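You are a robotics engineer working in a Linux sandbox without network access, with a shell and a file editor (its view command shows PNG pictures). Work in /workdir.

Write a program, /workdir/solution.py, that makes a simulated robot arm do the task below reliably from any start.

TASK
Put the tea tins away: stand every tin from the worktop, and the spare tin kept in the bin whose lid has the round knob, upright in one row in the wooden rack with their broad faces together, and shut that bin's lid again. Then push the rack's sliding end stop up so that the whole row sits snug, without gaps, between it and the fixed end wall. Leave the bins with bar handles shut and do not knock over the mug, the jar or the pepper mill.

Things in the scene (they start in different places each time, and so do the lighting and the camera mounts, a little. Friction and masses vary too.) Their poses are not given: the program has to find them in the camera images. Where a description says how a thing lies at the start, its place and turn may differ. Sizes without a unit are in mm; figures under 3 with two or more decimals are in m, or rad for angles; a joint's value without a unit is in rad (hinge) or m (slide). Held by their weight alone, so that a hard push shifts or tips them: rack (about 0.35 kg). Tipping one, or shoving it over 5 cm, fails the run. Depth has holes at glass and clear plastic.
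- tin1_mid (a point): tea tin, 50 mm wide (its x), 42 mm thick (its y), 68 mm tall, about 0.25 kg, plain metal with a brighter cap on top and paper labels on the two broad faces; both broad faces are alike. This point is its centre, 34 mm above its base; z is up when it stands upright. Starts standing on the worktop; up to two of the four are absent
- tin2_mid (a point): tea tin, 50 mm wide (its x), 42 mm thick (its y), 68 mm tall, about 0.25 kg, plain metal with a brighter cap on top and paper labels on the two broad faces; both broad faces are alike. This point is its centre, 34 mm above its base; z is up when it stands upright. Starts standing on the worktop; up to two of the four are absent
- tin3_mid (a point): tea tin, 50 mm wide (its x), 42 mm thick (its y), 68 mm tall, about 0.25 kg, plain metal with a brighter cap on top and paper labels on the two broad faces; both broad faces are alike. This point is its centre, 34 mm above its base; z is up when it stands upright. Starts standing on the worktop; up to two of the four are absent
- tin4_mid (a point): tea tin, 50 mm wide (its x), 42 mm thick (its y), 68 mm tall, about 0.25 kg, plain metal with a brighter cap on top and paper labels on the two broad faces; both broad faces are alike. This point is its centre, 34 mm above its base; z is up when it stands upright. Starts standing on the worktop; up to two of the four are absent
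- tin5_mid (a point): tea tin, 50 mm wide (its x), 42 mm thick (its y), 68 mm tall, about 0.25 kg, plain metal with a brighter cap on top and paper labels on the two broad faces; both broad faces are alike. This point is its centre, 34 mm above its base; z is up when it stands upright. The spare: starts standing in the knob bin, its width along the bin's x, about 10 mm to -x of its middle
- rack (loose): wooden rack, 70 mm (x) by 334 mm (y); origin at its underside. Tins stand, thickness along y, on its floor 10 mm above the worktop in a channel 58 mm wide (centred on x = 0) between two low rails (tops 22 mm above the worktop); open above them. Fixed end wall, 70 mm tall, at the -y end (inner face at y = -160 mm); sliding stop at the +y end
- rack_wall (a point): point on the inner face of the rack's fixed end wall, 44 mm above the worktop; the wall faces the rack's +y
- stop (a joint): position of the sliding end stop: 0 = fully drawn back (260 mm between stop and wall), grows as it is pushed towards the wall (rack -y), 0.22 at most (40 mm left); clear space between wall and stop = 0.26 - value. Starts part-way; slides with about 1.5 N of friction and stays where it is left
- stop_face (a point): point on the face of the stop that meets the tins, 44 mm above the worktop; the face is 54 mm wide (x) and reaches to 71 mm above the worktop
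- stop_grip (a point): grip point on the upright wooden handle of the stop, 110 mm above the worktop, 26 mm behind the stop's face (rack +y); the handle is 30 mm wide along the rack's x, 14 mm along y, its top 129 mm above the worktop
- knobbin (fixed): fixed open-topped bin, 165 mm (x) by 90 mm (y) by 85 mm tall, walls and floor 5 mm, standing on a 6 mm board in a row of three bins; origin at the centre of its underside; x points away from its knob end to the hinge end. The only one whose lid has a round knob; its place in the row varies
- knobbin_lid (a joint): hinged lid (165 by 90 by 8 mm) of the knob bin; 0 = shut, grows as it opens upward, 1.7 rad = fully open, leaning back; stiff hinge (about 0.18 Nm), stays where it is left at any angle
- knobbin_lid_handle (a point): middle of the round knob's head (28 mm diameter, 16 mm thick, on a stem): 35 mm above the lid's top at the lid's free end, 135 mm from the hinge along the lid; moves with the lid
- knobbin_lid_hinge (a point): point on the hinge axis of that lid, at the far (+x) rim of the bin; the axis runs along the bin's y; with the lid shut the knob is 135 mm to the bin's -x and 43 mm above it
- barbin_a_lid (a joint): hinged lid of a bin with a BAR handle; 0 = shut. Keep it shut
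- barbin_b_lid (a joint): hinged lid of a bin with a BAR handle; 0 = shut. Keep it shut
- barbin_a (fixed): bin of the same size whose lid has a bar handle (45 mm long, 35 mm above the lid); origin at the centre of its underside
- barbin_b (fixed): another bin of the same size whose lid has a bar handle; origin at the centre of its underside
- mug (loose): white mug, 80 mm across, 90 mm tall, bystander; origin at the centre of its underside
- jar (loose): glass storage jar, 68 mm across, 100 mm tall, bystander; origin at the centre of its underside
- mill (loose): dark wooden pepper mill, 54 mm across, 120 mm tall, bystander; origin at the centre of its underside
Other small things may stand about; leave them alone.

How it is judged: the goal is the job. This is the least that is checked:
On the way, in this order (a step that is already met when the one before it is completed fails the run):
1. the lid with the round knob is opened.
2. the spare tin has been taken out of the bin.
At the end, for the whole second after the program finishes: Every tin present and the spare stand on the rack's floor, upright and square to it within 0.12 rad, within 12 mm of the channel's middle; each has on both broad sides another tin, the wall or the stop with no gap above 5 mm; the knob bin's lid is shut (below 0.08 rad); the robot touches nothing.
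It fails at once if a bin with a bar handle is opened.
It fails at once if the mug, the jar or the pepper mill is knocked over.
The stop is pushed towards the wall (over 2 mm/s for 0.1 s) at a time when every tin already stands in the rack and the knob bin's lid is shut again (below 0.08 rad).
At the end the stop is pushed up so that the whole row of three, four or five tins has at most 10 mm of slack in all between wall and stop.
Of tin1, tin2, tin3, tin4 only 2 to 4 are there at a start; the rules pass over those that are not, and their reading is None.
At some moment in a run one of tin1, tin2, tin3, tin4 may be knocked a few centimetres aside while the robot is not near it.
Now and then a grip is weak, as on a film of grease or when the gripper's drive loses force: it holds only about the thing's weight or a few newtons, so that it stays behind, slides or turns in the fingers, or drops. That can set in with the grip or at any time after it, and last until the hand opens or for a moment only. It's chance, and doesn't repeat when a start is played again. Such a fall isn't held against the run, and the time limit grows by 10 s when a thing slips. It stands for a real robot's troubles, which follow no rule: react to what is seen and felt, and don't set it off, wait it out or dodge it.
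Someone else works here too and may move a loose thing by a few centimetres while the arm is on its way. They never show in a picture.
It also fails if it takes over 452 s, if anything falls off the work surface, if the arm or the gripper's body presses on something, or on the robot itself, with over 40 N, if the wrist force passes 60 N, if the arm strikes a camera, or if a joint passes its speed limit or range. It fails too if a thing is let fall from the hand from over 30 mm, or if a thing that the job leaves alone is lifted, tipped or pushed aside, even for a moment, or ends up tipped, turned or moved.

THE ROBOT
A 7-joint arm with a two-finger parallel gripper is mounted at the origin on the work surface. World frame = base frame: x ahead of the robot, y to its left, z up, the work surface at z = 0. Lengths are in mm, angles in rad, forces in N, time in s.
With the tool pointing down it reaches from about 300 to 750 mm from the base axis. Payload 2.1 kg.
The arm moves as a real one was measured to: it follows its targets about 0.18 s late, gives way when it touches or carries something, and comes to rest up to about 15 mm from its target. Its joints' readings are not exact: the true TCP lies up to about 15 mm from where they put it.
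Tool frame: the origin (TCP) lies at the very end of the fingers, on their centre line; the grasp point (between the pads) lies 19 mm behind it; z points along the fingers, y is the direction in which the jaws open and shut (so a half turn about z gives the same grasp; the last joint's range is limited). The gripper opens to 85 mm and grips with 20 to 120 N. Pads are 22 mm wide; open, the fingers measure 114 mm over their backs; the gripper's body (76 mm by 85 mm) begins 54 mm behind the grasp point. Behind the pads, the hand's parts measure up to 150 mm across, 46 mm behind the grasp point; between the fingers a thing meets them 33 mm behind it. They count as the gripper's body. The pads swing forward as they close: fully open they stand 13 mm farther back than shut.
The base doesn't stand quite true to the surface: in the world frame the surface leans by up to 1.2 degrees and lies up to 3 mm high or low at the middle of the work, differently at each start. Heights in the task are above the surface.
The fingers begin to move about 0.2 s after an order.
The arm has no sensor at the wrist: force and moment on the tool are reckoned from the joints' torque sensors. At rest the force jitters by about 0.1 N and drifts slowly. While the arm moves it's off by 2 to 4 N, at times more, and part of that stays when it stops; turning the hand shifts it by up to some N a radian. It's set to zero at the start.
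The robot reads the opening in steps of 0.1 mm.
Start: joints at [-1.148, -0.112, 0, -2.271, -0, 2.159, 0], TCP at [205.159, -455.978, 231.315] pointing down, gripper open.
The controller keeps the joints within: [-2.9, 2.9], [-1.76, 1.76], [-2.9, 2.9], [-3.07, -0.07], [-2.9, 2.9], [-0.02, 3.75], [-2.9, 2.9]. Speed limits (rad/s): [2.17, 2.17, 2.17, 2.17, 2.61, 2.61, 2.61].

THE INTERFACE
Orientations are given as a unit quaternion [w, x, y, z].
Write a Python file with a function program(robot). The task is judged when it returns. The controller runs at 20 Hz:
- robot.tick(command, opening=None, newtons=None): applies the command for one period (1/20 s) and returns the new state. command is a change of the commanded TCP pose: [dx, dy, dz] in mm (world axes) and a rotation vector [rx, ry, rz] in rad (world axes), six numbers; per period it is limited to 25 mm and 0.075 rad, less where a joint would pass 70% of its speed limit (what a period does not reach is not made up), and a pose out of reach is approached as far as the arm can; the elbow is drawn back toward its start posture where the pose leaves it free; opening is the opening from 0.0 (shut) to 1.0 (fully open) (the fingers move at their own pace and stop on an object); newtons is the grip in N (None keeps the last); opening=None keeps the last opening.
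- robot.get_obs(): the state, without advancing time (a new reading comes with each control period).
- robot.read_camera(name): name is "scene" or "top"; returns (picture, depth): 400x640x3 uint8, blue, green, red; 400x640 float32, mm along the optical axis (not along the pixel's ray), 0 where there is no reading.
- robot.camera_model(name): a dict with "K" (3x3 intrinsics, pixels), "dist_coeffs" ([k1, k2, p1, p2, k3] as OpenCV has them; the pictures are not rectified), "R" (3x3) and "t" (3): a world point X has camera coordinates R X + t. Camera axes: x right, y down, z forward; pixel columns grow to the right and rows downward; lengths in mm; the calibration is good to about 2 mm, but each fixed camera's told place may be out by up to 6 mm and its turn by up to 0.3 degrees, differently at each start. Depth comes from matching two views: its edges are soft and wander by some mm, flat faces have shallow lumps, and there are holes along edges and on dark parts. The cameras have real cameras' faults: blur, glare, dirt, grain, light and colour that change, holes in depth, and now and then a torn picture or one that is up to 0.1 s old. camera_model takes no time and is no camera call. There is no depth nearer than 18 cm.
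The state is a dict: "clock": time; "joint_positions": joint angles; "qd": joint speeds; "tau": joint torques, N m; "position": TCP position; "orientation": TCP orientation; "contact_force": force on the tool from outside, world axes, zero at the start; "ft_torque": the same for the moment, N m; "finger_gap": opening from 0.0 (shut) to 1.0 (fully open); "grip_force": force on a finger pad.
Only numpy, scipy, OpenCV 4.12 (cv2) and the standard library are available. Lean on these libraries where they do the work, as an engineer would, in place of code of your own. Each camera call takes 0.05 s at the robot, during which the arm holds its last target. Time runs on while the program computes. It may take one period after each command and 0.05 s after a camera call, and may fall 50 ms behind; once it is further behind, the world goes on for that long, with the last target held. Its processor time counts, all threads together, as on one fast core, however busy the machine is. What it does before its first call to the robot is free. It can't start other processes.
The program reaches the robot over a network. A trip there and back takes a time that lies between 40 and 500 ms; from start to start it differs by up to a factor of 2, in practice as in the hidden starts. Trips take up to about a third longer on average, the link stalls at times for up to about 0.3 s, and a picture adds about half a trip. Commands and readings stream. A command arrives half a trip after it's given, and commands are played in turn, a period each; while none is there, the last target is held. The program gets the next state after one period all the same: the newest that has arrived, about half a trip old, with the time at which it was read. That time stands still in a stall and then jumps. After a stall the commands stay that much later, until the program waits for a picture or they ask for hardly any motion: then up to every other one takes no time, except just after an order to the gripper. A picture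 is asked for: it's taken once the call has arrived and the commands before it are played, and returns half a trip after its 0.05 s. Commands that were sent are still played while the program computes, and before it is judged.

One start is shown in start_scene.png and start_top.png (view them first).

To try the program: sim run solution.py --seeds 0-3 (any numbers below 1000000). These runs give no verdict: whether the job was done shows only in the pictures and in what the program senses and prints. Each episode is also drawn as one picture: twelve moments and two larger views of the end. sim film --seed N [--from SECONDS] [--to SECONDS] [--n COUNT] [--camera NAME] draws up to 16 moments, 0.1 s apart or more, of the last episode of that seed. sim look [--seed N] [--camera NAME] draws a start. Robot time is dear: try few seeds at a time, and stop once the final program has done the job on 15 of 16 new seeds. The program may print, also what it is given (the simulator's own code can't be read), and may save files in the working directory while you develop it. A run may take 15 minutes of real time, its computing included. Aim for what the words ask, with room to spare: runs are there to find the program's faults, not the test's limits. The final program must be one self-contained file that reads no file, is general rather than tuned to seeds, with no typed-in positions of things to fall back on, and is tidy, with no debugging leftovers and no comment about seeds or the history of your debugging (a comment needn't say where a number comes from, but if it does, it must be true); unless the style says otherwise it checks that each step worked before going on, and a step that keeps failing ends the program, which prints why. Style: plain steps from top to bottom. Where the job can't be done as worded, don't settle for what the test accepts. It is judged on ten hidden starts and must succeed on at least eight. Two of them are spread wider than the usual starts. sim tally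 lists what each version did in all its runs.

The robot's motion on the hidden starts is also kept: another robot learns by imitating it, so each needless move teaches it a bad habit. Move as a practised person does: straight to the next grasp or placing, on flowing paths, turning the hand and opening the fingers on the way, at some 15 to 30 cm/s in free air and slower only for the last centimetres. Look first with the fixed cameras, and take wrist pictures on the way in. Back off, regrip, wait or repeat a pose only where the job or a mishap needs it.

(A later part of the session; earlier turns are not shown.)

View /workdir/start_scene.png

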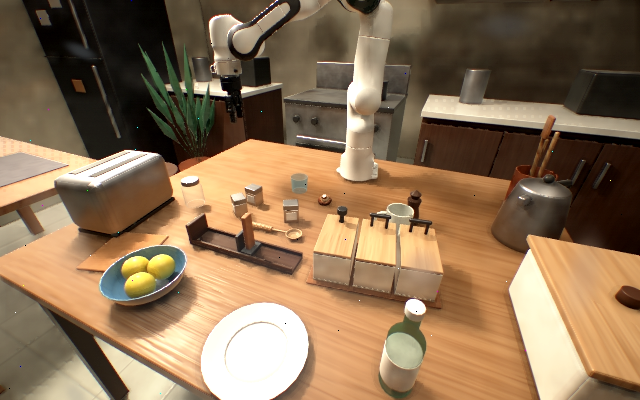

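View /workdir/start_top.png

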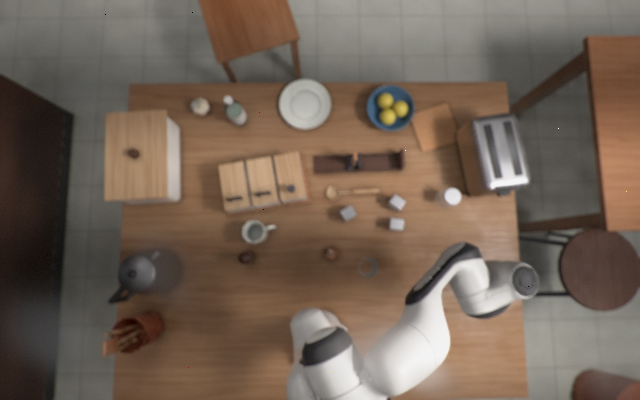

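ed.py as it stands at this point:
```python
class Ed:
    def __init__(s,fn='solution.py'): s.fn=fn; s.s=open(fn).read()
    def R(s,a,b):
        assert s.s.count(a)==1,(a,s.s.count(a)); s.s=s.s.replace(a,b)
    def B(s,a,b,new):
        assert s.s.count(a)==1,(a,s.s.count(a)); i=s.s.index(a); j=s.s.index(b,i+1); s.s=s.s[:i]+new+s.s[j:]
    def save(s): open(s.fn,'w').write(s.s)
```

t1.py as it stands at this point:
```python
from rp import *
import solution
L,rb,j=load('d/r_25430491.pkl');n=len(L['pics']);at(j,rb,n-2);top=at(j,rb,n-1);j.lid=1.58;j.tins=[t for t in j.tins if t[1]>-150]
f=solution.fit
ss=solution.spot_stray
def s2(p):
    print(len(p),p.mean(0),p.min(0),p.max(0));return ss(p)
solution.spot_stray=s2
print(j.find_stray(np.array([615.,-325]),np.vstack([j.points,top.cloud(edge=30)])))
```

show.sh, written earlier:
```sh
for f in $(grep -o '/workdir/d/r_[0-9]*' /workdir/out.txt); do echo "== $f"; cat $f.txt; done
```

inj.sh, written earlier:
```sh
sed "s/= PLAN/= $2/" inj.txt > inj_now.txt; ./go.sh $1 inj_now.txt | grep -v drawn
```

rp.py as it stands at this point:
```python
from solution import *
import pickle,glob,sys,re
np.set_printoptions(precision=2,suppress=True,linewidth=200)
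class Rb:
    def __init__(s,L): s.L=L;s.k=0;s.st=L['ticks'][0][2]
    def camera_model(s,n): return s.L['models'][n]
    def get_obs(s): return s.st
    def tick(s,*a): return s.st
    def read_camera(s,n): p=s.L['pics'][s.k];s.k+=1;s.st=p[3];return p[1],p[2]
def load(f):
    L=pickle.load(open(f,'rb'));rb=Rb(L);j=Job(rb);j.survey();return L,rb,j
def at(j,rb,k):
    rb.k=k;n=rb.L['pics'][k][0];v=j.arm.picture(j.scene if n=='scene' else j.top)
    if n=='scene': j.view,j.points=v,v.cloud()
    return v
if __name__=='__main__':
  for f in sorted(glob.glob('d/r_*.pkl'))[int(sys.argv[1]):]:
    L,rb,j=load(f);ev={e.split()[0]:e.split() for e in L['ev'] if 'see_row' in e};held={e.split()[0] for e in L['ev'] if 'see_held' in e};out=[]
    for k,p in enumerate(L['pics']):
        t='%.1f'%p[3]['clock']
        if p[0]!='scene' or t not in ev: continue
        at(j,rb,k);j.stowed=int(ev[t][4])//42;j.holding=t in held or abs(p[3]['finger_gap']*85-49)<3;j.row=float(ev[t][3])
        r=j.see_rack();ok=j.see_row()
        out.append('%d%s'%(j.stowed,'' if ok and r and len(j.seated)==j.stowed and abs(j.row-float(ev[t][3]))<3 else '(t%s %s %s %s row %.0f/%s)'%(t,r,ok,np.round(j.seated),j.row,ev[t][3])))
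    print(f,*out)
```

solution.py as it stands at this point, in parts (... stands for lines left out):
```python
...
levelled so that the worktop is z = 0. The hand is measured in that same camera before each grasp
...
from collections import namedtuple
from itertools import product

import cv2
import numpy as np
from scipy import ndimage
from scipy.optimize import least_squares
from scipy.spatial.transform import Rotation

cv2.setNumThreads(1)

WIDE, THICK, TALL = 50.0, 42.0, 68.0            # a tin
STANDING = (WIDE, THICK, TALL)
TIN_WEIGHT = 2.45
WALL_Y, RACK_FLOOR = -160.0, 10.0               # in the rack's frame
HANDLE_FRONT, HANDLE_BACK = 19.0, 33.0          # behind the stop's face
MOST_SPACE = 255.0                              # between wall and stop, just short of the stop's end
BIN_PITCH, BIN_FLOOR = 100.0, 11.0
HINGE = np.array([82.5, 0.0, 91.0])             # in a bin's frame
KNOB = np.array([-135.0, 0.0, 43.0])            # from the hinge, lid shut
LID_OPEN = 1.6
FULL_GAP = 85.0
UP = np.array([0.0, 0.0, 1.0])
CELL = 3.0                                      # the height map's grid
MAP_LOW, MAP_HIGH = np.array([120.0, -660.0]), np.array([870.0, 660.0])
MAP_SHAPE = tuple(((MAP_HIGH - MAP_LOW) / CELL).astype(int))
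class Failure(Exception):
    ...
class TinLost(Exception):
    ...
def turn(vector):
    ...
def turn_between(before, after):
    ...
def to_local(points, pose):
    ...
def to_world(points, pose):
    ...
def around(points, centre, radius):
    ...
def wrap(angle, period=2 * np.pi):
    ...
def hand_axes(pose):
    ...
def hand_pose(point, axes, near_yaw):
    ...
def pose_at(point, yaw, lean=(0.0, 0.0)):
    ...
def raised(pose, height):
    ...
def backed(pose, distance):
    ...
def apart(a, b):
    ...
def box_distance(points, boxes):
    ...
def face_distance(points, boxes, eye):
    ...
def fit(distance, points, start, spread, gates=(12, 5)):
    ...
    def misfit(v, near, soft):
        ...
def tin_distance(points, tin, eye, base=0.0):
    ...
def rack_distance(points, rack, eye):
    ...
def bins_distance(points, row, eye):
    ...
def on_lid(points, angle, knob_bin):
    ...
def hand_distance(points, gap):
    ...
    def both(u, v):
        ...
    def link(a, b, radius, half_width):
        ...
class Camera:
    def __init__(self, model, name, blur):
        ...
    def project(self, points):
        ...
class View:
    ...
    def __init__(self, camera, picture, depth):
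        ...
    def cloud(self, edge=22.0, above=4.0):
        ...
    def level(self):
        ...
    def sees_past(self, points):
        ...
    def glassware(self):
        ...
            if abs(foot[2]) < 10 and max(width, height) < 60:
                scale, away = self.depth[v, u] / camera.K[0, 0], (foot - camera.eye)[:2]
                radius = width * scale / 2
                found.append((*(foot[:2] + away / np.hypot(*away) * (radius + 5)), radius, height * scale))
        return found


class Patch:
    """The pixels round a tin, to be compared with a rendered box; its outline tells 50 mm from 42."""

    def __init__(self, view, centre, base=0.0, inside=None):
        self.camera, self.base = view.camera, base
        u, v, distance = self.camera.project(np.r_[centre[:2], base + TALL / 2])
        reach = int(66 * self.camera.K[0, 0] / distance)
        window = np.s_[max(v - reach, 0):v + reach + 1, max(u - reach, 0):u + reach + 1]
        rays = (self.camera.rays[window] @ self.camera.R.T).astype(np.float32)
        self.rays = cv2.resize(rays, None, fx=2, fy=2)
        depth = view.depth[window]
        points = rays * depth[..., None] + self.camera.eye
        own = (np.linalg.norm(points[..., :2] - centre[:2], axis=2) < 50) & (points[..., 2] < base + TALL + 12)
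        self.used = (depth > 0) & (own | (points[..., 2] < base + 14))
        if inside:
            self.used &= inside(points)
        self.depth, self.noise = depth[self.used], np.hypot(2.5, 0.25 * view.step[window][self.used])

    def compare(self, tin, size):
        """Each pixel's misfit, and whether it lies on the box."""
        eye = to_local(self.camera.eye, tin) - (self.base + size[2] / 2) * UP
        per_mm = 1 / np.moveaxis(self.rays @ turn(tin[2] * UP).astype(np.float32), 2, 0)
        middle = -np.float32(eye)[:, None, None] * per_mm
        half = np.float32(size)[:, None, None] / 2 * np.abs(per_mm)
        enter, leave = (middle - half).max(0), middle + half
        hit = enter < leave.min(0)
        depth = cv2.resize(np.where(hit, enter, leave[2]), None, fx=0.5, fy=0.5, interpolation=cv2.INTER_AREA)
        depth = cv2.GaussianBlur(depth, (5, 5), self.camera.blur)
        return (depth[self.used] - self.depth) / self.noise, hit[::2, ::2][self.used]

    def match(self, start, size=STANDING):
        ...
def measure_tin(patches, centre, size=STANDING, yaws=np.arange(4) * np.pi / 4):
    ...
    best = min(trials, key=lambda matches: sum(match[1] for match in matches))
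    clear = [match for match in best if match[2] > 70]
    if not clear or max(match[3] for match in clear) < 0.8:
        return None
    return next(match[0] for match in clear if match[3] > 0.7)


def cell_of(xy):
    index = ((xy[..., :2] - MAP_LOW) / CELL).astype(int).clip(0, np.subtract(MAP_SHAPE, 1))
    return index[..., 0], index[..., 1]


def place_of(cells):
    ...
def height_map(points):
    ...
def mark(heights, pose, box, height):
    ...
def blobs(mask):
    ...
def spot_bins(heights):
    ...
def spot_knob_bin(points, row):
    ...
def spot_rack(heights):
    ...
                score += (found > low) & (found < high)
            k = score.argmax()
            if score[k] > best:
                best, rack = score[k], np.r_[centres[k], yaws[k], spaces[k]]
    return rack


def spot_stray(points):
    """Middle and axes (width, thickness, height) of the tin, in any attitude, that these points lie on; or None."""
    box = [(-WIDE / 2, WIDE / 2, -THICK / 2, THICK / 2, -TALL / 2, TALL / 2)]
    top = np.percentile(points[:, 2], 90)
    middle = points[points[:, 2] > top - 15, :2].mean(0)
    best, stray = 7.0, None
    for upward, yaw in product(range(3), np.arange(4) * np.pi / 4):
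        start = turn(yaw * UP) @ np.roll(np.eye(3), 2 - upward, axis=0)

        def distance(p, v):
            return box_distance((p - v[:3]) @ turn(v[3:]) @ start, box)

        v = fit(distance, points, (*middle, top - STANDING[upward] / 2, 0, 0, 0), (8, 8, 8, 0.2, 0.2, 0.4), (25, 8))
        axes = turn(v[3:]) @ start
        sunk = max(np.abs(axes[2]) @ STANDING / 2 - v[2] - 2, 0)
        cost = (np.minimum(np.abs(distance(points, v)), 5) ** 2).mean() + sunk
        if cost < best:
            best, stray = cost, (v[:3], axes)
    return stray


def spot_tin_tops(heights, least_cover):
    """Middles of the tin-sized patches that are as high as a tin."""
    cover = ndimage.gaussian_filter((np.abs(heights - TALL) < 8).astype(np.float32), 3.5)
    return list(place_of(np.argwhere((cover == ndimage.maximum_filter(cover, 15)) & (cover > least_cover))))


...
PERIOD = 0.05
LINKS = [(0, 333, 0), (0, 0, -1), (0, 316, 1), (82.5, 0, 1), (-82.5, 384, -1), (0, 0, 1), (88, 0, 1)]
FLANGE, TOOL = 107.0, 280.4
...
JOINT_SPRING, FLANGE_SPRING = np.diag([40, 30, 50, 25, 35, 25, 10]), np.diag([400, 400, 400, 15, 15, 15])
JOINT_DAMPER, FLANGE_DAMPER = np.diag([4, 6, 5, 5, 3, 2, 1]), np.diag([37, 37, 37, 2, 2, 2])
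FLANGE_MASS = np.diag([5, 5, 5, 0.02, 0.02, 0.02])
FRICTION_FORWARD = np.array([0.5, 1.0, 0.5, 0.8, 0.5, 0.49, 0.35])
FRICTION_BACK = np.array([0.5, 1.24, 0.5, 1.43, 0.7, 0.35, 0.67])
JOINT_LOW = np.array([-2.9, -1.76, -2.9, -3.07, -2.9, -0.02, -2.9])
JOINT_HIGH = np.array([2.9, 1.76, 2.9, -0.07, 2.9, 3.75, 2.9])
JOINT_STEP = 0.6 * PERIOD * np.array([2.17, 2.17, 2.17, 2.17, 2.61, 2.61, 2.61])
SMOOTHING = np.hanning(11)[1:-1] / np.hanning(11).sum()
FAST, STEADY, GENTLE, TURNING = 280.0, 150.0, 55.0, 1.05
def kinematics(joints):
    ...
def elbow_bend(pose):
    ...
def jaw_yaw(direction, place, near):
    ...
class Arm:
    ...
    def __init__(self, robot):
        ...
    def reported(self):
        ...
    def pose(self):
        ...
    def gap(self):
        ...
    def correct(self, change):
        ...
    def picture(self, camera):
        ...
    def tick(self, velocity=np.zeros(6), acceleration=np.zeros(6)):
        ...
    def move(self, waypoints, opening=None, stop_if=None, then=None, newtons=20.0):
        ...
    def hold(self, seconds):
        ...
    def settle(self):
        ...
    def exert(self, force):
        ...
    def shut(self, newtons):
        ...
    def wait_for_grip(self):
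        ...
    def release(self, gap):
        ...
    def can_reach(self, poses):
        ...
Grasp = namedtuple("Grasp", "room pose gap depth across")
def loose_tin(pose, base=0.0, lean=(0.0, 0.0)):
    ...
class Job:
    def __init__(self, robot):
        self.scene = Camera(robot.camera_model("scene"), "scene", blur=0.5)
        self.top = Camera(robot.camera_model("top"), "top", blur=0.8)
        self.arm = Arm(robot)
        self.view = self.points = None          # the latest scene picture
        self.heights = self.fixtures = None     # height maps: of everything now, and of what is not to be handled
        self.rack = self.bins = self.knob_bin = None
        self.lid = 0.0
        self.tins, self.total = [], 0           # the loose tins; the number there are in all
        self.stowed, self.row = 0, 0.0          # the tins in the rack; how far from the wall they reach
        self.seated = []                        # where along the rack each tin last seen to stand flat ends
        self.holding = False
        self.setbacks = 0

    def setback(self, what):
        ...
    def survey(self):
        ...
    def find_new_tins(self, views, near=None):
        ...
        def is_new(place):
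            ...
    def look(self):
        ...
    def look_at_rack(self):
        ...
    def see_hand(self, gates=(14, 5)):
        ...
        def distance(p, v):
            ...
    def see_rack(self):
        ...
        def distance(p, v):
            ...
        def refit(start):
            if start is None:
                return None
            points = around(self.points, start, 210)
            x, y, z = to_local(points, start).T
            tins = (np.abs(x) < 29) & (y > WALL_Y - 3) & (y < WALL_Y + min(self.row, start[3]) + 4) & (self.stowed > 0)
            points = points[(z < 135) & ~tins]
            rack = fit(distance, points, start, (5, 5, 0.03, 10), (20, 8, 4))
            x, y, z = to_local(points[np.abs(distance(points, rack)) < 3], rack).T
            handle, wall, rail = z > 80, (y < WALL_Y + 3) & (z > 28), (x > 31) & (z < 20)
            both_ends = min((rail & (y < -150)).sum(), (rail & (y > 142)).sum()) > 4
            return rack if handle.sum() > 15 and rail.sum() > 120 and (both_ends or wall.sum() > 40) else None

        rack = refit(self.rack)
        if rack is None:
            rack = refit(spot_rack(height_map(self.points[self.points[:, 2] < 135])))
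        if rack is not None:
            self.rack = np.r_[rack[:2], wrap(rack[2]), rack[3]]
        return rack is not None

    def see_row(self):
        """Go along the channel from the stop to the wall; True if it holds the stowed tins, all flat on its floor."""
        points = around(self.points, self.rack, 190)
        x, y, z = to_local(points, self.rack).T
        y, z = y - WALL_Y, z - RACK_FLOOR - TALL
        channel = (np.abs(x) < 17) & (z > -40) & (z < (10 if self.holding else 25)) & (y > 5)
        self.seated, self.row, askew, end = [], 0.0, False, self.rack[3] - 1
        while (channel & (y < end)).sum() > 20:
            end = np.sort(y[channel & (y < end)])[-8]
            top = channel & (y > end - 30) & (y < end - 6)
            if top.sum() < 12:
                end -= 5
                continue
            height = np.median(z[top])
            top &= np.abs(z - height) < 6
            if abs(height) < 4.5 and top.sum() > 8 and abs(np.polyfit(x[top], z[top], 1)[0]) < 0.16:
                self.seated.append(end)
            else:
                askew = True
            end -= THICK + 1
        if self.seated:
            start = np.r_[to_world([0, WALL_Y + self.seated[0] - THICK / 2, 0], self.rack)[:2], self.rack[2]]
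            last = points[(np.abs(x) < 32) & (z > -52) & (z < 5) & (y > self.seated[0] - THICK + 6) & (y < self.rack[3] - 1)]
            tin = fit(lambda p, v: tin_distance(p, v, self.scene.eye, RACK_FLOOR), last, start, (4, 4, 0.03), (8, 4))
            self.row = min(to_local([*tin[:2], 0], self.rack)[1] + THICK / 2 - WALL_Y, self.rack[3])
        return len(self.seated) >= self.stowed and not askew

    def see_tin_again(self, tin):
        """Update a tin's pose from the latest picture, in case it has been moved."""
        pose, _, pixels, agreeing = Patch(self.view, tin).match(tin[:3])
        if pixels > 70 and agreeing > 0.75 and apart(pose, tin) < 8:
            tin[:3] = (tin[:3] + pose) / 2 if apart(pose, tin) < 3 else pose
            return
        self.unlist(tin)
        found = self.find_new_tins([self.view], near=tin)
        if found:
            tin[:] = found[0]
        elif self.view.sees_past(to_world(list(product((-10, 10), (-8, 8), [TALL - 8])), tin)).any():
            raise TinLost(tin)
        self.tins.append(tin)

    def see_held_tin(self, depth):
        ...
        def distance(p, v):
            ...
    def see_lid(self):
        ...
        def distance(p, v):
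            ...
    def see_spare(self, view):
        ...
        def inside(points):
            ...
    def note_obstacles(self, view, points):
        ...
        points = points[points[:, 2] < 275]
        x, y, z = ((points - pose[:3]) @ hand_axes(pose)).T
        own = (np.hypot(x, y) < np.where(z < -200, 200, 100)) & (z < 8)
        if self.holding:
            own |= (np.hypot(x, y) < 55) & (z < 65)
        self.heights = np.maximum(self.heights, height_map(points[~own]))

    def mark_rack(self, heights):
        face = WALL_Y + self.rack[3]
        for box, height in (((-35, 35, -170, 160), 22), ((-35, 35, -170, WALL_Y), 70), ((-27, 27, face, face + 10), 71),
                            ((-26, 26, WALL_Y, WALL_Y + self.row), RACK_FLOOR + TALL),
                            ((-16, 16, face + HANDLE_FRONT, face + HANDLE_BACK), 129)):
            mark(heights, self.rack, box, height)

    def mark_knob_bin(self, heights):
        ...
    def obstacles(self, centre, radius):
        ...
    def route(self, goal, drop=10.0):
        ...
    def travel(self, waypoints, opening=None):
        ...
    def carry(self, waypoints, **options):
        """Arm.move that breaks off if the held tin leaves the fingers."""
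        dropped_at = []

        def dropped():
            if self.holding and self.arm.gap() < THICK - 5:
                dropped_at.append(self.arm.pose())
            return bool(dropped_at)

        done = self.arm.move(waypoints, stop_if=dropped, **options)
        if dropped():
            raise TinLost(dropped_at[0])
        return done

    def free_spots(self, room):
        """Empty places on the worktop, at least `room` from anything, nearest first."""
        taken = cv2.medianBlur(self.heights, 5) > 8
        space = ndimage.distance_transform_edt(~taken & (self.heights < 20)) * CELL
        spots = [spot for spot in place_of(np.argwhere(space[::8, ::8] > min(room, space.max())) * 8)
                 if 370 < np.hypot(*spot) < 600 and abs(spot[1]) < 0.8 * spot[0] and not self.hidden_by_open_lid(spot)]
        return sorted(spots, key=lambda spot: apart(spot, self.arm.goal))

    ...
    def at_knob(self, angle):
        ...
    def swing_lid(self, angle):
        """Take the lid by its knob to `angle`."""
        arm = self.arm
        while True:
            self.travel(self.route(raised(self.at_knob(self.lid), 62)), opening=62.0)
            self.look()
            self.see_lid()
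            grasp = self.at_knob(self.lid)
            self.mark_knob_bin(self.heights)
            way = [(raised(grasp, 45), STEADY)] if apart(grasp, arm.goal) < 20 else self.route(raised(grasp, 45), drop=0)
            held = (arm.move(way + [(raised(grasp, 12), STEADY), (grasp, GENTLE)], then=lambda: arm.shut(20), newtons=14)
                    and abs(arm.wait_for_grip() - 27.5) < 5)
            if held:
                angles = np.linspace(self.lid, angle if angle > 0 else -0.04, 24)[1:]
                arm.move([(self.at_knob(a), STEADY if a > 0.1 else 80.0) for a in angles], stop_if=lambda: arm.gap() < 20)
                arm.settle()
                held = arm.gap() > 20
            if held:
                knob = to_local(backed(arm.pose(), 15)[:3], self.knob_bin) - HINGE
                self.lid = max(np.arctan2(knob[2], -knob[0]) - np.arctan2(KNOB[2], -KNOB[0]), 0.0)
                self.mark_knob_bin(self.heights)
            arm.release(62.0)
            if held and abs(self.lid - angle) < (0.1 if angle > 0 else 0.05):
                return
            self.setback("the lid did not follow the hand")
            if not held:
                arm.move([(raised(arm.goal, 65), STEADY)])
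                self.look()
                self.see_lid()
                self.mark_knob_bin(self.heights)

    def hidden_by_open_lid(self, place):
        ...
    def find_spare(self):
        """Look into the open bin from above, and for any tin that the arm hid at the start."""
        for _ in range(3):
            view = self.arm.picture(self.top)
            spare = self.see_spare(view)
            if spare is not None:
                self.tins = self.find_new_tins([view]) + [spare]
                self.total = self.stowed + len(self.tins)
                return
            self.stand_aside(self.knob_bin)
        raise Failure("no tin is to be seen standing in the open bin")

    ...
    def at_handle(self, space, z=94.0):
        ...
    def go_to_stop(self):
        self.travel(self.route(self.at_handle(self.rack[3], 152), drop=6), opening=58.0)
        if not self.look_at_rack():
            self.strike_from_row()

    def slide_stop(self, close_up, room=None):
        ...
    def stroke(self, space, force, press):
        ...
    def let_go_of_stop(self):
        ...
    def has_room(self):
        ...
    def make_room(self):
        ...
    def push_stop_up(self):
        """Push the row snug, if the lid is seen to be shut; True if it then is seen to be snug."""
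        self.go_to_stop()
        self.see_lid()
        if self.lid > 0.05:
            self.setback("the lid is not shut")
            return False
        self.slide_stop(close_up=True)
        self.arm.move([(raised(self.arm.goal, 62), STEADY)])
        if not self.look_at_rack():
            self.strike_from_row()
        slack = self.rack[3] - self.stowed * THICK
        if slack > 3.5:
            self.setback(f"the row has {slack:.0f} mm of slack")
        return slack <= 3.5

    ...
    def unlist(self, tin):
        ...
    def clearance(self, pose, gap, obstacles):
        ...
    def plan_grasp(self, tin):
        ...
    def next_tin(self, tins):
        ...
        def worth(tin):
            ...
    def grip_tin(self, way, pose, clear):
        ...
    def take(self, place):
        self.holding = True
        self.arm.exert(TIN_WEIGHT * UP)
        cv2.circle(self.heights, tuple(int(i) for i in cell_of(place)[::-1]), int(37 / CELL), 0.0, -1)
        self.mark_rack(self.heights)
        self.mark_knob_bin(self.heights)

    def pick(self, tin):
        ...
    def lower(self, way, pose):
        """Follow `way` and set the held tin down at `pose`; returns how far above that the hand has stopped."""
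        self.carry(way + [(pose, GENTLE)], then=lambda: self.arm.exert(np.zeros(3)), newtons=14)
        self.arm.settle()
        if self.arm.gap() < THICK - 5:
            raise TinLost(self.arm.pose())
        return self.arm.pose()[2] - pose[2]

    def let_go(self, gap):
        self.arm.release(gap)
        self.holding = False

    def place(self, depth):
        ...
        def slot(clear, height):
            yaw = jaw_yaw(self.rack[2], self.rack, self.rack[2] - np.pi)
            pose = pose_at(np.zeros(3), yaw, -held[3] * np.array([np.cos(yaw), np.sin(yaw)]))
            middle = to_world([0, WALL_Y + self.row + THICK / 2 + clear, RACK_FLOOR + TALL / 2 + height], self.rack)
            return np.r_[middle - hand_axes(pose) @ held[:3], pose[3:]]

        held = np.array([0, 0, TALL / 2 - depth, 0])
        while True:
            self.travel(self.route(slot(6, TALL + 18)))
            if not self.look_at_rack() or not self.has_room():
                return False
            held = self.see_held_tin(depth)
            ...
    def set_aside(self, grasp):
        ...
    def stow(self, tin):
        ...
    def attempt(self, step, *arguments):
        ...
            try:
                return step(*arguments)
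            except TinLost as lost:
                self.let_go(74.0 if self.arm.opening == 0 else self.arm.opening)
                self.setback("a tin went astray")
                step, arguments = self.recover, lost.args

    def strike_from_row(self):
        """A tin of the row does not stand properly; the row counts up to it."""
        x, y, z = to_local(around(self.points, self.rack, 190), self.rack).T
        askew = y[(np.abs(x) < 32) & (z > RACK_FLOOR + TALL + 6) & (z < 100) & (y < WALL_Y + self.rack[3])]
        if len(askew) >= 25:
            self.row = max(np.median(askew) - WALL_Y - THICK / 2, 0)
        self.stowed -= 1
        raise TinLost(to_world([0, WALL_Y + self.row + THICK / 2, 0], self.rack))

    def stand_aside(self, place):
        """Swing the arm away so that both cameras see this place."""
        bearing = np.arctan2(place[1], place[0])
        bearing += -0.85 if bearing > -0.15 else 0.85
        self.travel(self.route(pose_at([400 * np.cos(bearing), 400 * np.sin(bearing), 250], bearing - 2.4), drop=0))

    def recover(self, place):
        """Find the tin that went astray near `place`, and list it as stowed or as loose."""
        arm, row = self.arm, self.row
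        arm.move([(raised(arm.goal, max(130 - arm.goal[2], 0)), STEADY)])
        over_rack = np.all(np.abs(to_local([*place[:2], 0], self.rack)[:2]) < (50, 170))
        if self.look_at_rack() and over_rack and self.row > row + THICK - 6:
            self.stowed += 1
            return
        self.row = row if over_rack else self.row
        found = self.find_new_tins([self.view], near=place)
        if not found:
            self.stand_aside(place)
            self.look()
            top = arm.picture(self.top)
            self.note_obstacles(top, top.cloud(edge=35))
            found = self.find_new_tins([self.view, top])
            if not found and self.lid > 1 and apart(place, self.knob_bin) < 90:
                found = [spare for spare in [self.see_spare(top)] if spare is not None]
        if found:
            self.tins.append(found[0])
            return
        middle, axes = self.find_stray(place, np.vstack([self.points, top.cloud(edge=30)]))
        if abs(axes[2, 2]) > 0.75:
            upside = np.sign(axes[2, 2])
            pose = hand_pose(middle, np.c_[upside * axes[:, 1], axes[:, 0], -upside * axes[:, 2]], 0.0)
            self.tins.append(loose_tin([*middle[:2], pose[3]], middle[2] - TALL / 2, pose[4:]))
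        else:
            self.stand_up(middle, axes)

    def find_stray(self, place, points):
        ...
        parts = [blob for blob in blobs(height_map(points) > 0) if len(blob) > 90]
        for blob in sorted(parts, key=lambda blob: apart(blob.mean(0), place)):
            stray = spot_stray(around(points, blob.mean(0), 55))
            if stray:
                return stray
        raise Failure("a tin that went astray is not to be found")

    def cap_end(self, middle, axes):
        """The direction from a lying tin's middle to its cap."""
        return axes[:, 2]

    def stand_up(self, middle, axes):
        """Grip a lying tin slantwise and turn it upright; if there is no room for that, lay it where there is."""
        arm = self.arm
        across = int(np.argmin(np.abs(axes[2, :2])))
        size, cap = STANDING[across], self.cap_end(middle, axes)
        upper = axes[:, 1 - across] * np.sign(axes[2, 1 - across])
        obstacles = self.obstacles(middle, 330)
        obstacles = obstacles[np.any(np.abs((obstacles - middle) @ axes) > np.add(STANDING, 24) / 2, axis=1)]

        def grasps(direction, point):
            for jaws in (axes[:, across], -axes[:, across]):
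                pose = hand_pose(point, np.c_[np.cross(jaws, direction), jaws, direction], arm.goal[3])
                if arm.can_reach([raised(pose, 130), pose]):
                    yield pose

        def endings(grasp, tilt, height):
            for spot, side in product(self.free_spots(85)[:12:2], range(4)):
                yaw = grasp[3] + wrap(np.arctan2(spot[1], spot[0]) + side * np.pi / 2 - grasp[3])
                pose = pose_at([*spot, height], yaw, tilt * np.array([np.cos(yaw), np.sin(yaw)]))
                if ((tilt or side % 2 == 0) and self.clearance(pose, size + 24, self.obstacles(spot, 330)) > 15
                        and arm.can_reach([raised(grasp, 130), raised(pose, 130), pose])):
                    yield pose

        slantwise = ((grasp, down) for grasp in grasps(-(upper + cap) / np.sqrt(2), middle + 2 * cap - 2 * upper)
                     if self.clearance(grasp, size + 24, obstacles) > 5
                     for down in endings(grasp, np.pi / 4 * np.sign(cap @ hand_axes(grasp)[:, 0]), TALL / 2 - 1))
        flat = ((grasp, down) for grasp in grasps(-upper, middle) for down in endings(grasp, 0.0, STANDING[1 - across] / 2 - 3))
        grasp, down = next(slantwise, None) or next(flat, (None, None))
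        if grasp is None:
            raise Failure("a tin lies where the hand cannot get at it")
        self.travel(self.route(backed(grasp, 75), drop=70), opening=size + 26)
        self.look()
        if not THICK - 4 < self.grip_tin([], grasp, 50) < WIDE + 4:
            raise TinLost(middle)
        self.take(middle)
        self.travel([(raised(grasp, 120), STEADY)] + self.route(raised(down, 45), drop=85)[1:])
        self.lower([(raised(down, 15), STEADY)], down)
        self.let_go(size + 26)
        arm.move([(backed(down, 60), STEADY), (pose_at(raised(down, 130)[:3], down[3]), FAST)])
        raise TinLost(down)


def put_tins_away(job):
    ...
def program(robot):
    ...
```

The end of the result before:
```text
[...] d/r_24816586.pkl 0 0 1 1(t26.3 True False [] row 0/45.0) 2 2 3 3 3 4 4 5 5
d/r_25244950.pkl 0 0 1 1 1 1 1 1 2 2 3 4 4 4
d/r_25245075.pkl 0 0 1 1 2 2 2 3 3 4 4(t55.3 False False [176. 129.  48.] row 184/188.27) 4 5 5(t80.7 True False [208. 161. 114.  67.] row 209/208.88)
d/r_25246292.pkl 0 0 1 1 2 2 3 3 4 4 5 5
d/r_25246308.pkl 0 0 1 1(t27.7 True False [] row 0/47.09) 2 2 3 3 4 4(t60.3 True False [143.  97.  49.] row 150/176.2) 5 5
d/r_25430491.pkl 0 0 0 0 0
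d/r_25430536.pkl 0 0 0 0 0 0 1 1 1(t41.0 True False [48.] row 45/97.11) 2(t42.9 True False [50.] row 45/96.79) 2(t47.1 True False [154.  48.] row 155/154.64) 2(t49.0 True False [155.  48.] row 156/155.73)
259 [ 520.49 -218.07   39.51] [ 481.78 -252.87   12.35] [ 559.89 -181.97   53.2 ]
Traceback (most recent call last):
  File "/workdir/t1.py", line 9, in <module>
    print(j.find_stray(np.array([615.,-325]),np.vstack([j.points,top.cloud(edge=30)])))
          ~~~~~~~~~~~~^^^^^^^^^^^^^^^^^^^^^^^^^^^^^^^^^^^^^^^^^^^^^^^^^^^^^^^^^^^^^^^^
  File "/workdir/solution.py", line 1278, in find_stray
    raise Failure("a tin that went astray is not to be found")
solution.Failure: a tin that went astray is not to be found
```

```bash
cd /workdir; wc -l solution.py; grep -n "^def \|^class " solution.py | awk '{print $2}' | sort | uniq -d; python3 - <<'E'
from ed import Ed
e=Ed()
e.B("    def see_row(self):","    def see_tin_again",'''    def in_channel(self):
        """The latest points between wall and stop, and their place across, from the wall, and over a tin's top."""
        points = around(self.points, self.rack, 190)
        x, y, z = (to_local(points, self.rack) - [0, WALL_Y, RACK_FLOOR + TALL]).T
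        keep = (np.abs(x) < 32) & (y > 3) & (y < self.rack[3] - 1) & (z > -52) & (z < (8 if self.holding else 25))
        return points[keep], x[keep], y[keep], z[keep]

    def see_row(self):
        """Measure how far the tins in the rack reach; False if that is too short for them, or one is askew."""
        points, _, y, z = self.in_channel()
        tops = np.sort(y[np.abs(z) < 4])
        self.row = 0.0
        if len(tops) > 20:
            start = np.r_[to_world([0, WALL_Y + tops[-5] + 2 - THICK / 2, 0], self.rack)[:2], self.rack[2]]
            last = points[(z < 5) & (y > tops[-5] - THICK + 6)]
            tin = fit(lambda p, v: tin_distance(p, v, self.scene.eye, RACK_FLOOR), last, start, (4, 4, 0.03), (8, 4))
            self.row = min(to_local([*tin[:2], 0], self.rack)[1] + THICK / 2 - WALL_Y, self.rack[3])
        return self.row > self.stowed * THICK - 15 and (self.holding or not self.sort_row()[1])

    def sort_row(self):
        """Where along the channel each tin ends: a list for those that stand flat on its floor, and one for the others."""
        _, x, y, z = self.in_channel()
        middle = (np.abs(x) < 17) & (z > -40)
        flat, askew, end = [], [], self.rack[3]
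        while (middle & (y < end)).sum() > 20:
            end = np.sort(y[middle & (y < end)])[-8]
            top = middle & (y > end - 30) & (y < end - 6)
            if top.sum() < 15:
                end -= 5
                continue
            height = np.median(z[top])
            top &= np.abs(z - height) < 6
            level = abs(height) < 4.5 and top.sum() > 8 and abs(np.polyfit(x[top], z[top], 1)[0]) < 0.18
            (flat if level else askew).append(end)
            end -= THICK - 3
        return flat, askew

''')
e.R("        self.seated = []                        # where along the rack each tin last seen to stand flat ends\n","")
e.R("            return rack if handle.sum()","            self.dbg=(handle.sum(),rail.sum(),wall.sum(),(rail & (y < -150)).sum(), (rail & (y > 142)).sum())\n            return rack if handle.sum()")
e.R("        if cost < best:","        print(upward,round(cost,2),round(sunk,1),v) if DBG else 0\n        if cost < best:")
e.R("cv2.setNumThreads(1)","cv2.setNumThreads(1)\nDBG=1")
e.save()
s=open('rp.py').read()
s=s.replace("ok=j.see_row()","ok=j.see_row();j.seated=j.sort_row()[0];DB.append(j.dbg)").replace("len(j.seated)==j.stowed","(j.holding or len(j.seated)==j.stowed)").replace("np.round(j.seated)","(np.round(j.seated),np.round(j.sort_row()[1]),np.array(j.dbg))").replace("if __name__","DB=[]\nif __name__")+"  print(np.percentile(DB,[0,1,5,20,50],axis=0))\n"
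open('rp.py','w').write(s)
E
python3 rp.py 1; python3 t1.py 2>&1 | head -14
```

```text
1356 solution.py
d/r_24493530.pkl 0 0 1 1 2 2 3 3 3 4 4 4 4 4 4 4 4
d/r_24495183.pkl 0 0 1 1 2 2 3 3(t54.6 True True (array([122.,  80.,  35.]), array([], dtype=float64), array([101, 259,  24,  11,  33])) row 124/131.14)
d/r_24707810.pkl 0 0 1 1 2 2 2 3 3 4 4 4 4 4 4 4 4
d/r_24707818.pkl 0 0 1 1 2 2 3 3(t43.9 False True (array([134.,  92.,  47.]), array([], dtype=float64), array([155, 249,  20,  23,   0])) row 133/132.54) 3 4 4
d/r_24707884.pkl 0 0 1 1 2 2 3 3 4 4 4 5 5(t73.7 False False (array([205., 164., 123.,  81.,  38.]), array([247.]), array([135, 180,  23,  22,   0])) row 246/211.39)
d/r_24709088.pkl 0 0 1 1 2 2 3 3 4 4 4 5 5
d/r_24793067.pkl 0 0 1 1 2 2 3 3 4 4
d/r_24806968.pkl 0 0 1 1 1 1 2 2 3 3 3 3 3 3 3 3 3 4 4
d/r_24807706.pkl 0 0 1 1 2 2 3 3 3 4 4
d/r_24816586.pkl 0 0 1 1 2 2 3 3 3 4 4 5 5
d/r_25244950.pkl 0 0 1 1 1 1 1 1 2 2 3 4 4 4
d/r_25245075.pkl 0 0 1 1 2 2 2 3 3 4 4(t55.3 False False (array([181., 138.,  94.,  46.]), array([224.]), array([ 76, 329,  26,  25,   2])) row 223/188.27) 4 5 5
d/r_25246292.pkl 0 0 1 1 2 2 3 3 4 4 5 5
d/r_25246308.pkl 0 0 1 1 2 2 3 3 4 4 5 5
d/r_25430491.pkl 0 0 0 0 0
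d/r_25430536.pkl 0 0 0 0 0 0 1 1 1(t41.0 True False (array([], dtype=float64), array([99., 56.]), array([122, 535,  46,  25,  38])) row 98/97.11) 2(t42.9 True False (array([], dtype=float64), array([99., 59.]), array([125, 530,  42,  28,  35])) row 97/96.79) 2(t47.1 True False (array([154.]), array([97., 54.]), array([124, 531,  39,  27,  33])) row 155/154.64) 2(t49.0 True False (array([155.,  52.]), array([98.]), array([124, 526,  45,  28,  36])) row 156/155.73)
[[ 42. 174.  15.   6.   0.]
 [ 74. 229.  20.   7.   2.]
 [ 81. 287.  25.  13.  22.]
 [ 92. 376.  35.  17.  28.]
 [119. 424.  48.  20.  33.]]
259 [ 520.49 -218.07   39.51] [ 481.78 -252.87   12.35] [ 559.89 -181.97   53.2 ]
0 14.86 8.7 [ 521.98 -213.23   16.17   -0.05   -0.     -0.79]
0 16.06 7.6 [ 521.83 -219.27   16.78    0.03    0.02    0.47]
0 14.58 8.4 [ 521.8  -213.3    16.21   -0.03    0.03    0.78]
0 15.15 9.0 [ 522.24 -213.03   16.17   -0.05    0.02   -0.  ]
1 7.45 0 [ 519.92 -219.71   20.65    0.01    0.02   -0.15]
1 7.16 0.1 [ 520.6  -218.44   20.09   -0.      0.03   -0.01]
1 7.48 0.5 [ 522.43 -213.71   19.95   -0.04    0.01   -0.66]
1 7.55 0 [ 528.05 -222.88   20.48    0.03    0.02    0.17]
2 34.39 24.8 [ 520.76 -217.35    8.03    0.02    0.02   -0.49]
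2 32.19 24.6 [ 519.03 -216.04    8.05    0.02    0.      0.08]
2 32.2 24.6 [ 519.04 -216.05    8.05    0.02    0.01   -0.71]
2 34.4 24.8 [ 520.7  -217.31    8.04    0.02    0.02    0.29]
Traceback (most recent call last):
```

```bash
cd /workdir; python3 - <<'E'
from ed import Ed
e=Ed()
e.R("            self.dbg=(handle.sum(),rail.sum(),wall.sum(),(rail & (y < -150)).sum(), (rail & (y > 142)).sum())\n","")
e.R("\nDBG=1","")
e.R("""            both_ends = min((rail & (y < -150)).sum(), (rail & (y > 142)).sum()) > 4
            return rack if handle.sum() > 15 and rail.sum() > 120 and (both_ends or wall.sum() > 40) else None
""","""            signs = [(rail & (y < -150)).sum() > 3, (rail & (y > 142)).sum() > 3, wall.sum() > 10]
            return rack if handle.sum() > 15 and rail.sum() > 100 and sum(signs) >= 2 else None
""")
e.B("    def compare(self, tin, size):","def cell_of",'''    def compare(self, middle, axes):
        """Each pixel's misfit with a tin placed so, and whether the pixel lies on that tin."""
        per_mm = 1 / np.moveaxis(self.rays @ np.float32(axes), 2, 0)
        centre = np.float32((middle - self.camera.eye) @ axes)[:, None, None] * per_mm
        half = np.float32(TIN)[:, None, None] / 2 * np.abs(per_mm)
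        enter = (centre - half).max(0)
        hit = enter < (centre + half).min(0)
        depth = cv2.resize(np.where(hit, enter, self.ground), None, fx=0.5, fy=0.5, interpolation=cv2.INTER_AREA)
        depth = cv2.GaussianBlur(depth, (5, 5), self.camera.blur)
        return (depth[self.used] - self.depth) / self.noise, hit[::2, ::2][self.used]


def match(patches, attitude, start, unit):
    """Vary the parameters of `attitude`, in steps like `unit`, until the rendered tin best fits the patches."""
    def compare(v):
        placed = attitude(start + (v - 100) * unit)
        return [np.concatenate(column) for column in zip(*(patch.compare(*placed) for patch in patches))]

    if sum(len(patch.depth) for patch in patches) < 20:
        return Match(start, 0.0, 0, 0.0)
    result = least_squares(lambda v: compare(v)[0], np.full(len(start), 100.0), diff_step=0.008, loss="cauchy",
                           max_nfev=7, x_scale=0.03)
    misfit, hit = compare(result.x)
    agreeing = (np.abs(misfit[hit]) < 1.5).sum() / max(hit.sum(), 1)
    return Match(start + (result.x - 100) * unit, result.cost, hit.sum(), agreeing)


def match_standing(patch, start):
    return match([patch], lambda v: (np.r_[v[:2], patch.base + TALL / 2], turn(v[2] * UP)), start, np.array([1.5, 1.5, 0.06]))


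def measure_tin(patches, centre, yaws=QUARTERS):
    """Pose of the tin standing near `centre`, from the first patch that shows it well; None if it is no tin."""
    trials = []
    for yaw in yaws:
        start, matches = np.r_[centre[:2], yaw], []
        for patch in patches[::-1]:
            matches.insert(0, match_standing(patch, start))
            start = matches[0].pose
        trials.append(matches)
    clear = [each for each in min(trials, key=lambda matches: sum(each.cost for each in matches)) if each.pixels > 70]
    if not clear or max(each.agreeing for each in clear) < 0.8:
        return None
    return next(each.pose for each in clear if each.agreeing > 0.7)


def measure_stray(patches, points):
    """Middle and axes (width, thickness, height) of the tin, in any attitude, that the points lie on; or None."""
    top = np.percentile(points[:, 2], 90)
    middle = points[points[:, 2] > top - 15, :2].mean(0)
    best, stray = np.inf, None
    for upward, yaw in product(range(3), QUARTERS):
        def attitude(v):
            return v[:3], turn(v[3:]) @ turn(yaw * UP) @ np.roll(np.eye(3), 2 - upward, axis=0)

        def distance(p, v):
            return box_distance((p - v[:3]) @ attitude(v)[1], [np.outer(TIN, (-0.5, 0.5)).ravel()])

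        start = fit(distance, points, (*middle, top - TIN[upward] / 2, 0, 0, 0), (8, 8, 8, 0.2, 0.2, 0.05), (25, 8))
        found = match(patches, attitude, start, np.array([1.5, 1.5, 1.5, 0.06, 0.06, 0.06]))
        centre, axes = attitude(found.pose)
        sunk = np.abs(axes[2]) @ TIN / 2 - centre[2]
        if found.cost < best and found.agreeing > 0.7 and found.pixels > 120 and sunk < 5:
            best, stray = found.cost, (centre, axes)
    return stray


''')
e.B("def spot_stray(","def spot_tin_tops","")
e.R("        self.rays = cv2.resize(rays, None, fx=2, fy=2)\n","        self.rays = cv2.resize(rays, None, fx=2, fy=2)\n        self.ground = np.float32(base - self.camera.eye[2]) / self.rays[..., 2]\n")
e.R("def __init__(self, view, centre, base=0.0, inside=None):","def __init__(self, view, centre, base=0.0, inside=None, highest=TALL + 12):")
e.R("< 50) & (points[..., 2] < base + TALL + 12)","< 50) & (points[..., 2] < base + highest)")
e.R("class Patch:",'Match = namedtuple("Match", "pose cost pixels agreeing")\n\n\nclass Patch:')
e.s=e.s.replace("STANDING","TIN")
e.R("UP = np","QUARTERS = np.arange(4) * np.pi / 4             # yaws to start a tin's fit from\nUP = np")
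e.R("Patch(self.view, tin).match(tin[:3])","match_standing(Patch(self.view, tin), tin[:3])")
e.B("    def strike_from_row","    def stand_aside",'''    def check_row(self):
        if not self.look_at_rack():
            raise TinLost(self.rack)

''')
e.R("""        if not self.look_at_rack():
            self.strike_from_row()

""","""        self.check_row()

""")
e.R("""        if not self.look_at_rack():
            self.strike_from_row()
""","""        self.check_row()
""")
e.R("""        self.see_lid()
        if self.lid > 0.05:
            self.setback""","""        if self.stowed < self.total:
            raise TinLost(self.rack)
        self.see_lid()
        if self.lid > 0.05:
            self.setback""")
e.B("    def recover(self, place):","    def cap_end",'''    def missing(self):
        """How many tins are neither stowed, nor listed, nor waiting to be found in the bin."""
        return self.total - self.stowed - len(self.tins) - (not self.spare_listed)

    def recover(self, place):
        """Find the tin that went astray near `place`; afterwards it stands in the rack or is listed as loose."""
        arm = self.arm
        arm.move([(raised(arm.goal, max(135 - arm.goal[2], 0)), STEADY)])
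        self.look_at_rack()
        self.stowed = len(self.sort_row()[0])
        self.tins += self.find_new_tins([self.view], near=place)[:max(self.missing(), 0)]
        if self.missing() <= 0:
            return
        self.stand_aside(place)
        self.look_at_rack()
        self.stowed = len(self.sort_row()[0])
        top = arm.picture(self.top)
        self.note_obstacles(top, top.cloud(edge=35))
        self.tins += self.find_new_tins([self.view, top])
        if self.missing() > 0 and self.spare_listed and self.lid > 1 and not any(tin[3] for tin in self.tins):
            self.tins += [spare for spare in [self.see_spare(top)] if spare is not None]
        if self.missing() <= 0:
            return
        middle, axes = self.find_stray(place, [self.view, top])
        if abs(axes[2, 2]) < 0.72:
            return self.stand_up(middle, axes, self.cap_end(middle, axes, [self.view, top]))
        upside = np.sign(axes[2, 2])
        pose = hand_pose(middle, np.c_[upside * axes[:, 1], axes[:, 0], -upside * axes[:, 2]], 0.0)
        tin = loose_tin([*middle[:2], pose[3]], middle[2] - TALL / 2, pose[4:])
        self.set_aside(self.pick(tin) or self.pick(tin))

    def find_stray(self, place, views):
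        """Middle and axes of the tin nearest to `place` among the things that stand out from what is known."""
        known = self.fixtures.copy()
        self.mark_rack(known, with_row=False)
        self.mark_knob_bin(known)
        for end in self.sort_row()[0]:
            mark(known, self.rack, (-27, 27, WALL_Y + end - THICK + 6, WALL_Y + end - 4), RACK_FLOOR + TALL)
        for tin in self.tins:
            mark(known, tin, (-29, 29, -25, 25), tin[3] + TALL)
        known = cv2.dilate(known, np.ones((5, 5), np.uint8))

        def stands_out(p):
            return p[..., 2] > known[cell_of(p)] + 12

        points = np.vstack([view.cloud(edge=30) for view in views])
        points = points[(points[:, 2] < 190) & stands_out(points)]
        parts = [blob.mean(0) for blob in blobs(height_map(points) > 0) if len(blob) > 80]
        for centre in sorted(parts, key=lambda centre: apart(centre, place))[:3]:
            patches = [Patch(view, centre, inside=lambda p: stands_out(p) | (p[..., 2] < 14), highest=190) for view in views]
            stray = measure_stray(patches, around(points, centre, 55))
            if stray:
                return stray
        raise Failure("a tin that went astray is not to be found")

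''')
e.R("def cap_end(self, middle, axes):","def cap_end(self, middle, axes, views):")
e.R("def stand_up(self, middle, axes):","def stand_up(self, middle, axes, cap):")
e.R("size, cap = TIN[across], self.cap_end(middle, axes)","size = TIN[across]")
e.R("def mark_rack(self, heights):","def mark_rack(self, heights, with_row=True):")
e.R("WALL_Y + self.row), RACK_FLOOR + TALL),","WALL_Y + self.row * with_row), RACK_FLOOR + TALL),")
e.R("        self.holding = False\n        self.setbacks","        self.spare_listed = self.holding = False\n        self.setbacks")
e.R("self.total = self.stowed + len(self.tins)\n","self.total, self.spare_listed = self.stowed + len(self.tins), True\n")
e.R("""            if not self.look_at_rack() or not self.has_room():
                return False
""","""            in_order = self.look_at_rack()
            self.check_grip()
            if not in_order or not self.has_room():
                return False
""")
e.R("""        if self.arm.gap() < THICK - 5:
            raise TinLost(self.arm.pose())
        return""","""        self.check_grip()
        return""")
e.B("        dropped_at = []","    def free_spots",'''        done = self.arm.move(waypoints, stop_if=self.dropped, **options)
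        self.check_grip()
        return done

    def dropped(self):
        if self.holding and self.arm.gap() > THICK - 5:
            self.last_held = self.arm.pose()
        return self.holding and self.arm.gap() <= THICK - 5

    def check_grip(self):
        if self.dropped():
            raise TinLost(self.last_held)

''')
e.R("        self.holding = True\n","        self.holding, self.last_held = True, place\n")
e.R("        self.setbacks = 0\n","        self.last_held = None                   # where a held tin was last felt\n        self.setbacks = 0\n")
e.save()
open('inj.txt','a').write('''
_ce = Job.cap_end
def _cap(self, middle, axes, views):
    r = _ce(self, middle, axes, views); d = _LOG['caps'][-1][2] if _LOG.get('caps') else r
    _LOG.setdefault('lying', []).append((len(_LOG['pics']), middle, axes, np.sign(axes[:, 2] @ d))); _say('INJECT cap right', r @ d > 0)
    return axes[:, 2] * np.sign(axes[:, 2] @ d) if CHEAT else r
Job.cap_end = _cap
CHEAT = True
''')
E
cat > t1.py <<'E'
from rp import *
import time
for f,pl,keep in (('d/r_25430491.pkl',[615.,-325],lambda t:t[1]>-150),('d/r_25430536.pkl',[649.,-85],lambda t:t[1]<-300)):
    L,rb,j=load(f);n=len(L['pics']);v=at(j,rb,n-2);top=at(j,rb,n-1);j.lid=1.58;j.tins=[t for t in j.tins if keep(t)];j.see_rack();t=time.time()
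    print(j.find_stray(np.array(pl),[v,top]),time.time()-t)
E
python3 t1.py; sh inj.sh 15,16,17 "['face',None,'side',None,'face2']"; sh show.sh | grep -E "==|INJ|>>|STOP|False|stray|grip"
```

```text
(array([ 519.63, -217.66,   19.83]), array([[-0.71,  0.01,  0.7 ],
       [ 0.7 , -0.04,  0.71],
       [ 0.04,  1.  ,  0.02]])) 0.8851206302642822
(array([ 625.37, -137.8 ,   48.3 ]), array([[ 0.54,  0.03, -0.84],
       [-0.01,  1.  ,  0.04],
       [ 0.84, -0.02,  0.54]])) 1.029322624206543
seed 15: ran (75.6 s, 4.01 s of it while the program computed)
  peaks (forces smoothed over 0.04 s; joint_speed as a share of its limit): {'wrist_N': 12.35, 'joint_speed': 0.48}; upsets: ['tin4 knocked at 35.3 s']
  printed:
    /workdir/d/r_25686285.pkl
    Setback: a tin went astray
    Setback: a tin went astray
    Setback: a tin went astray
    Setback: a tin went astray
    Stopped: a tin lies where the hand cannot get at it
seed 16: ran (27.48 s, 1.59 s of it while the program computed)
  peaks (forces smoothed over 0.04 s; joint_speed as a share of its limit): {'wrist_N': 10.1, 'joint_speed': 0.53}; upsets: ['tin1 was moved 20 mm at 12.7 s']
  printed:
    /workdir/d/r_25686113.pkl
    Setback: a tin went astray
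    Stopped: a tin lies where the hand cannot get at it
seed 17: ran (17.02 s, 1.48 s of it while the program computed)
  peaks (forces smoothed over 0.04 s; joint_speed as a share of its limit): {'wrist_N': 10.51, 'joint_speed': 0.66}
  printed:
    /workdir/d/r_25686148.pkl
    Setback: a tin went astray
    Stopped: a tin lies where the hand cannot get at it
3 run
== /workdir/d/r_25686285
  1.0 >> swing_lid 1.6
  7.0 wait_for_grip 26.96 25.67 track [ 1.08  0.54 -2.04 -0.18 -0.43 -0.14] 
  9.7 >> pick [425.66 -89.52   2.11   0.     0.     0.  ]
 15.9 wait_for_grip 49.0 62.01 track [-1.06  0.61 -2.29  0.48 -0.47  0.03] 
 21.4 INJECT topple; cap towards [0.86 0.52]
 21.7 >> recover [409.5  -82.5  170.    -4.17   0.     0.  ]
 26.9 >> find_stray [409.5  -82.5  170.    -4.17   0.     0.  ]
 26.9 find_stray (array([441.08, -66.83,  20.72]), array([[-0.52, -0.  ,  0.85],
 26.9 INJECT cap right True
 26.9 >> stand_up [441.08 -66.83  20.72] [[-0.52 -0.    0.85]
 33.0 wait_for_grip 48.39 62.05 track [-0.06  0.62 -1.56  0.12 -0.17 -0.08] 
 38.6 >> recover [ 457.5  -322.5    18.     -3.76   -0.      0.  ]
 43.0 >> pick [ 399.47 -222.      0.42    0.      0.      0.  ]
 47.1 wait_for_grip 49.21 61.26 track [ 1.28  0.07 -1.21  0.53 -0.6   0.06] 
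 47.1 >> place 34
 51.5 >> pick [ 276.64 -317.53   -0.21    0.      0.      0.  ]
 54.4 >> recover [ 276.64 -317.53   -0.21    0.      0.      0.  ]
 58.7 >> find_stray [ 276.64 -317.53   -0.21    0.      0.      0.  ]
 58.7 find_stray (array([ 462.81, -316.88,   19.74]), array([[-0.83,  0.01,  0.55],
 58.7 INJECT cap right True
 58.7 >> stand_up [ 462.81 -316.88   19.74] [[-0.83  0.01  0.55]
 63.9 wait_for_grip 48.49 61.98 track [-0.44  0.44  0.08  0.34 -0.48  0.16] 
 69.1 >> recover [ 361.5  -202.5    18.     -3.65   -0.      0.  ]
 73.5 >> find_stray [ 361.5  -202.5    18.     -3.65   -0.      0.  ]
 73.5 find_stray (array([ 361.31, -204.46,   19.78]), array([[-0.87, -0.03,  0.49],
 73.5 INJECT cap right True
 73.5 >> stand_up [ 361.31 -204.46   19.78] [[-0.87 -0.03  0.49]
== /workdir/d/r_25686113
  1.0 >> swing_lid 1.6
  7.4 wait_for_grip 26.86 25.22 track [ 2.71 -0.13 -2.43  0.04 -0.13  0.11] 
 10.1 >> pick [540.77 -53.37  -0.01   0.     0.     0.  ]
 15.4 wait_for_grip 49.0 61.85 track [ 0.9   0.26 -1.58  0.18 -0.2   0.01] 
 20.8 INJECT topple; cap towards [0.02 1.  ]
 21.1 >> recover [529.5  -10.5  170.    -3.16   0.     0.  ]
 25.3 >> find_stray [529.5  -10.5  170.    -3.16   0.     0.  ]
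 25.3 find_stray (array([537.21,  16.41,  19.75]), array([[-1.  , -0.03,  0.05],
 25.3 INJECT cap right True
 25.3 >> stand_up [537.21  16.41  19.75] [[-1.   -0.03  0.05]
== /workdir/d/r_25686148
  0.8 >> pick [415.7  -94.97   1.85   0.     0.     0.  ]
  5.3 wait_for_grip 48.9 62.19 track [ 2.09  0.35 -1.7  -0.    0.09 -0.4 ] 
 10.8 INJECT topple; cap towards [-0.96 -0.27]
 11.2 >> recover [ 361.5 -154.5  170.    -1.3    0.     0. ]
 14.8 >> find_stray [ 361.5 -154.5  170.    -1.3    0.     0. ]
 14.8 find_stray (array([ 332.99, -154.02,   19.73]), array([[-0.25,  0.03,  0.97],
 14.8 INJECT cap right False
 14.8 >> stand_up [ 332.99 -154.02   19.73] [[-0.25  0.03  0.97]
```

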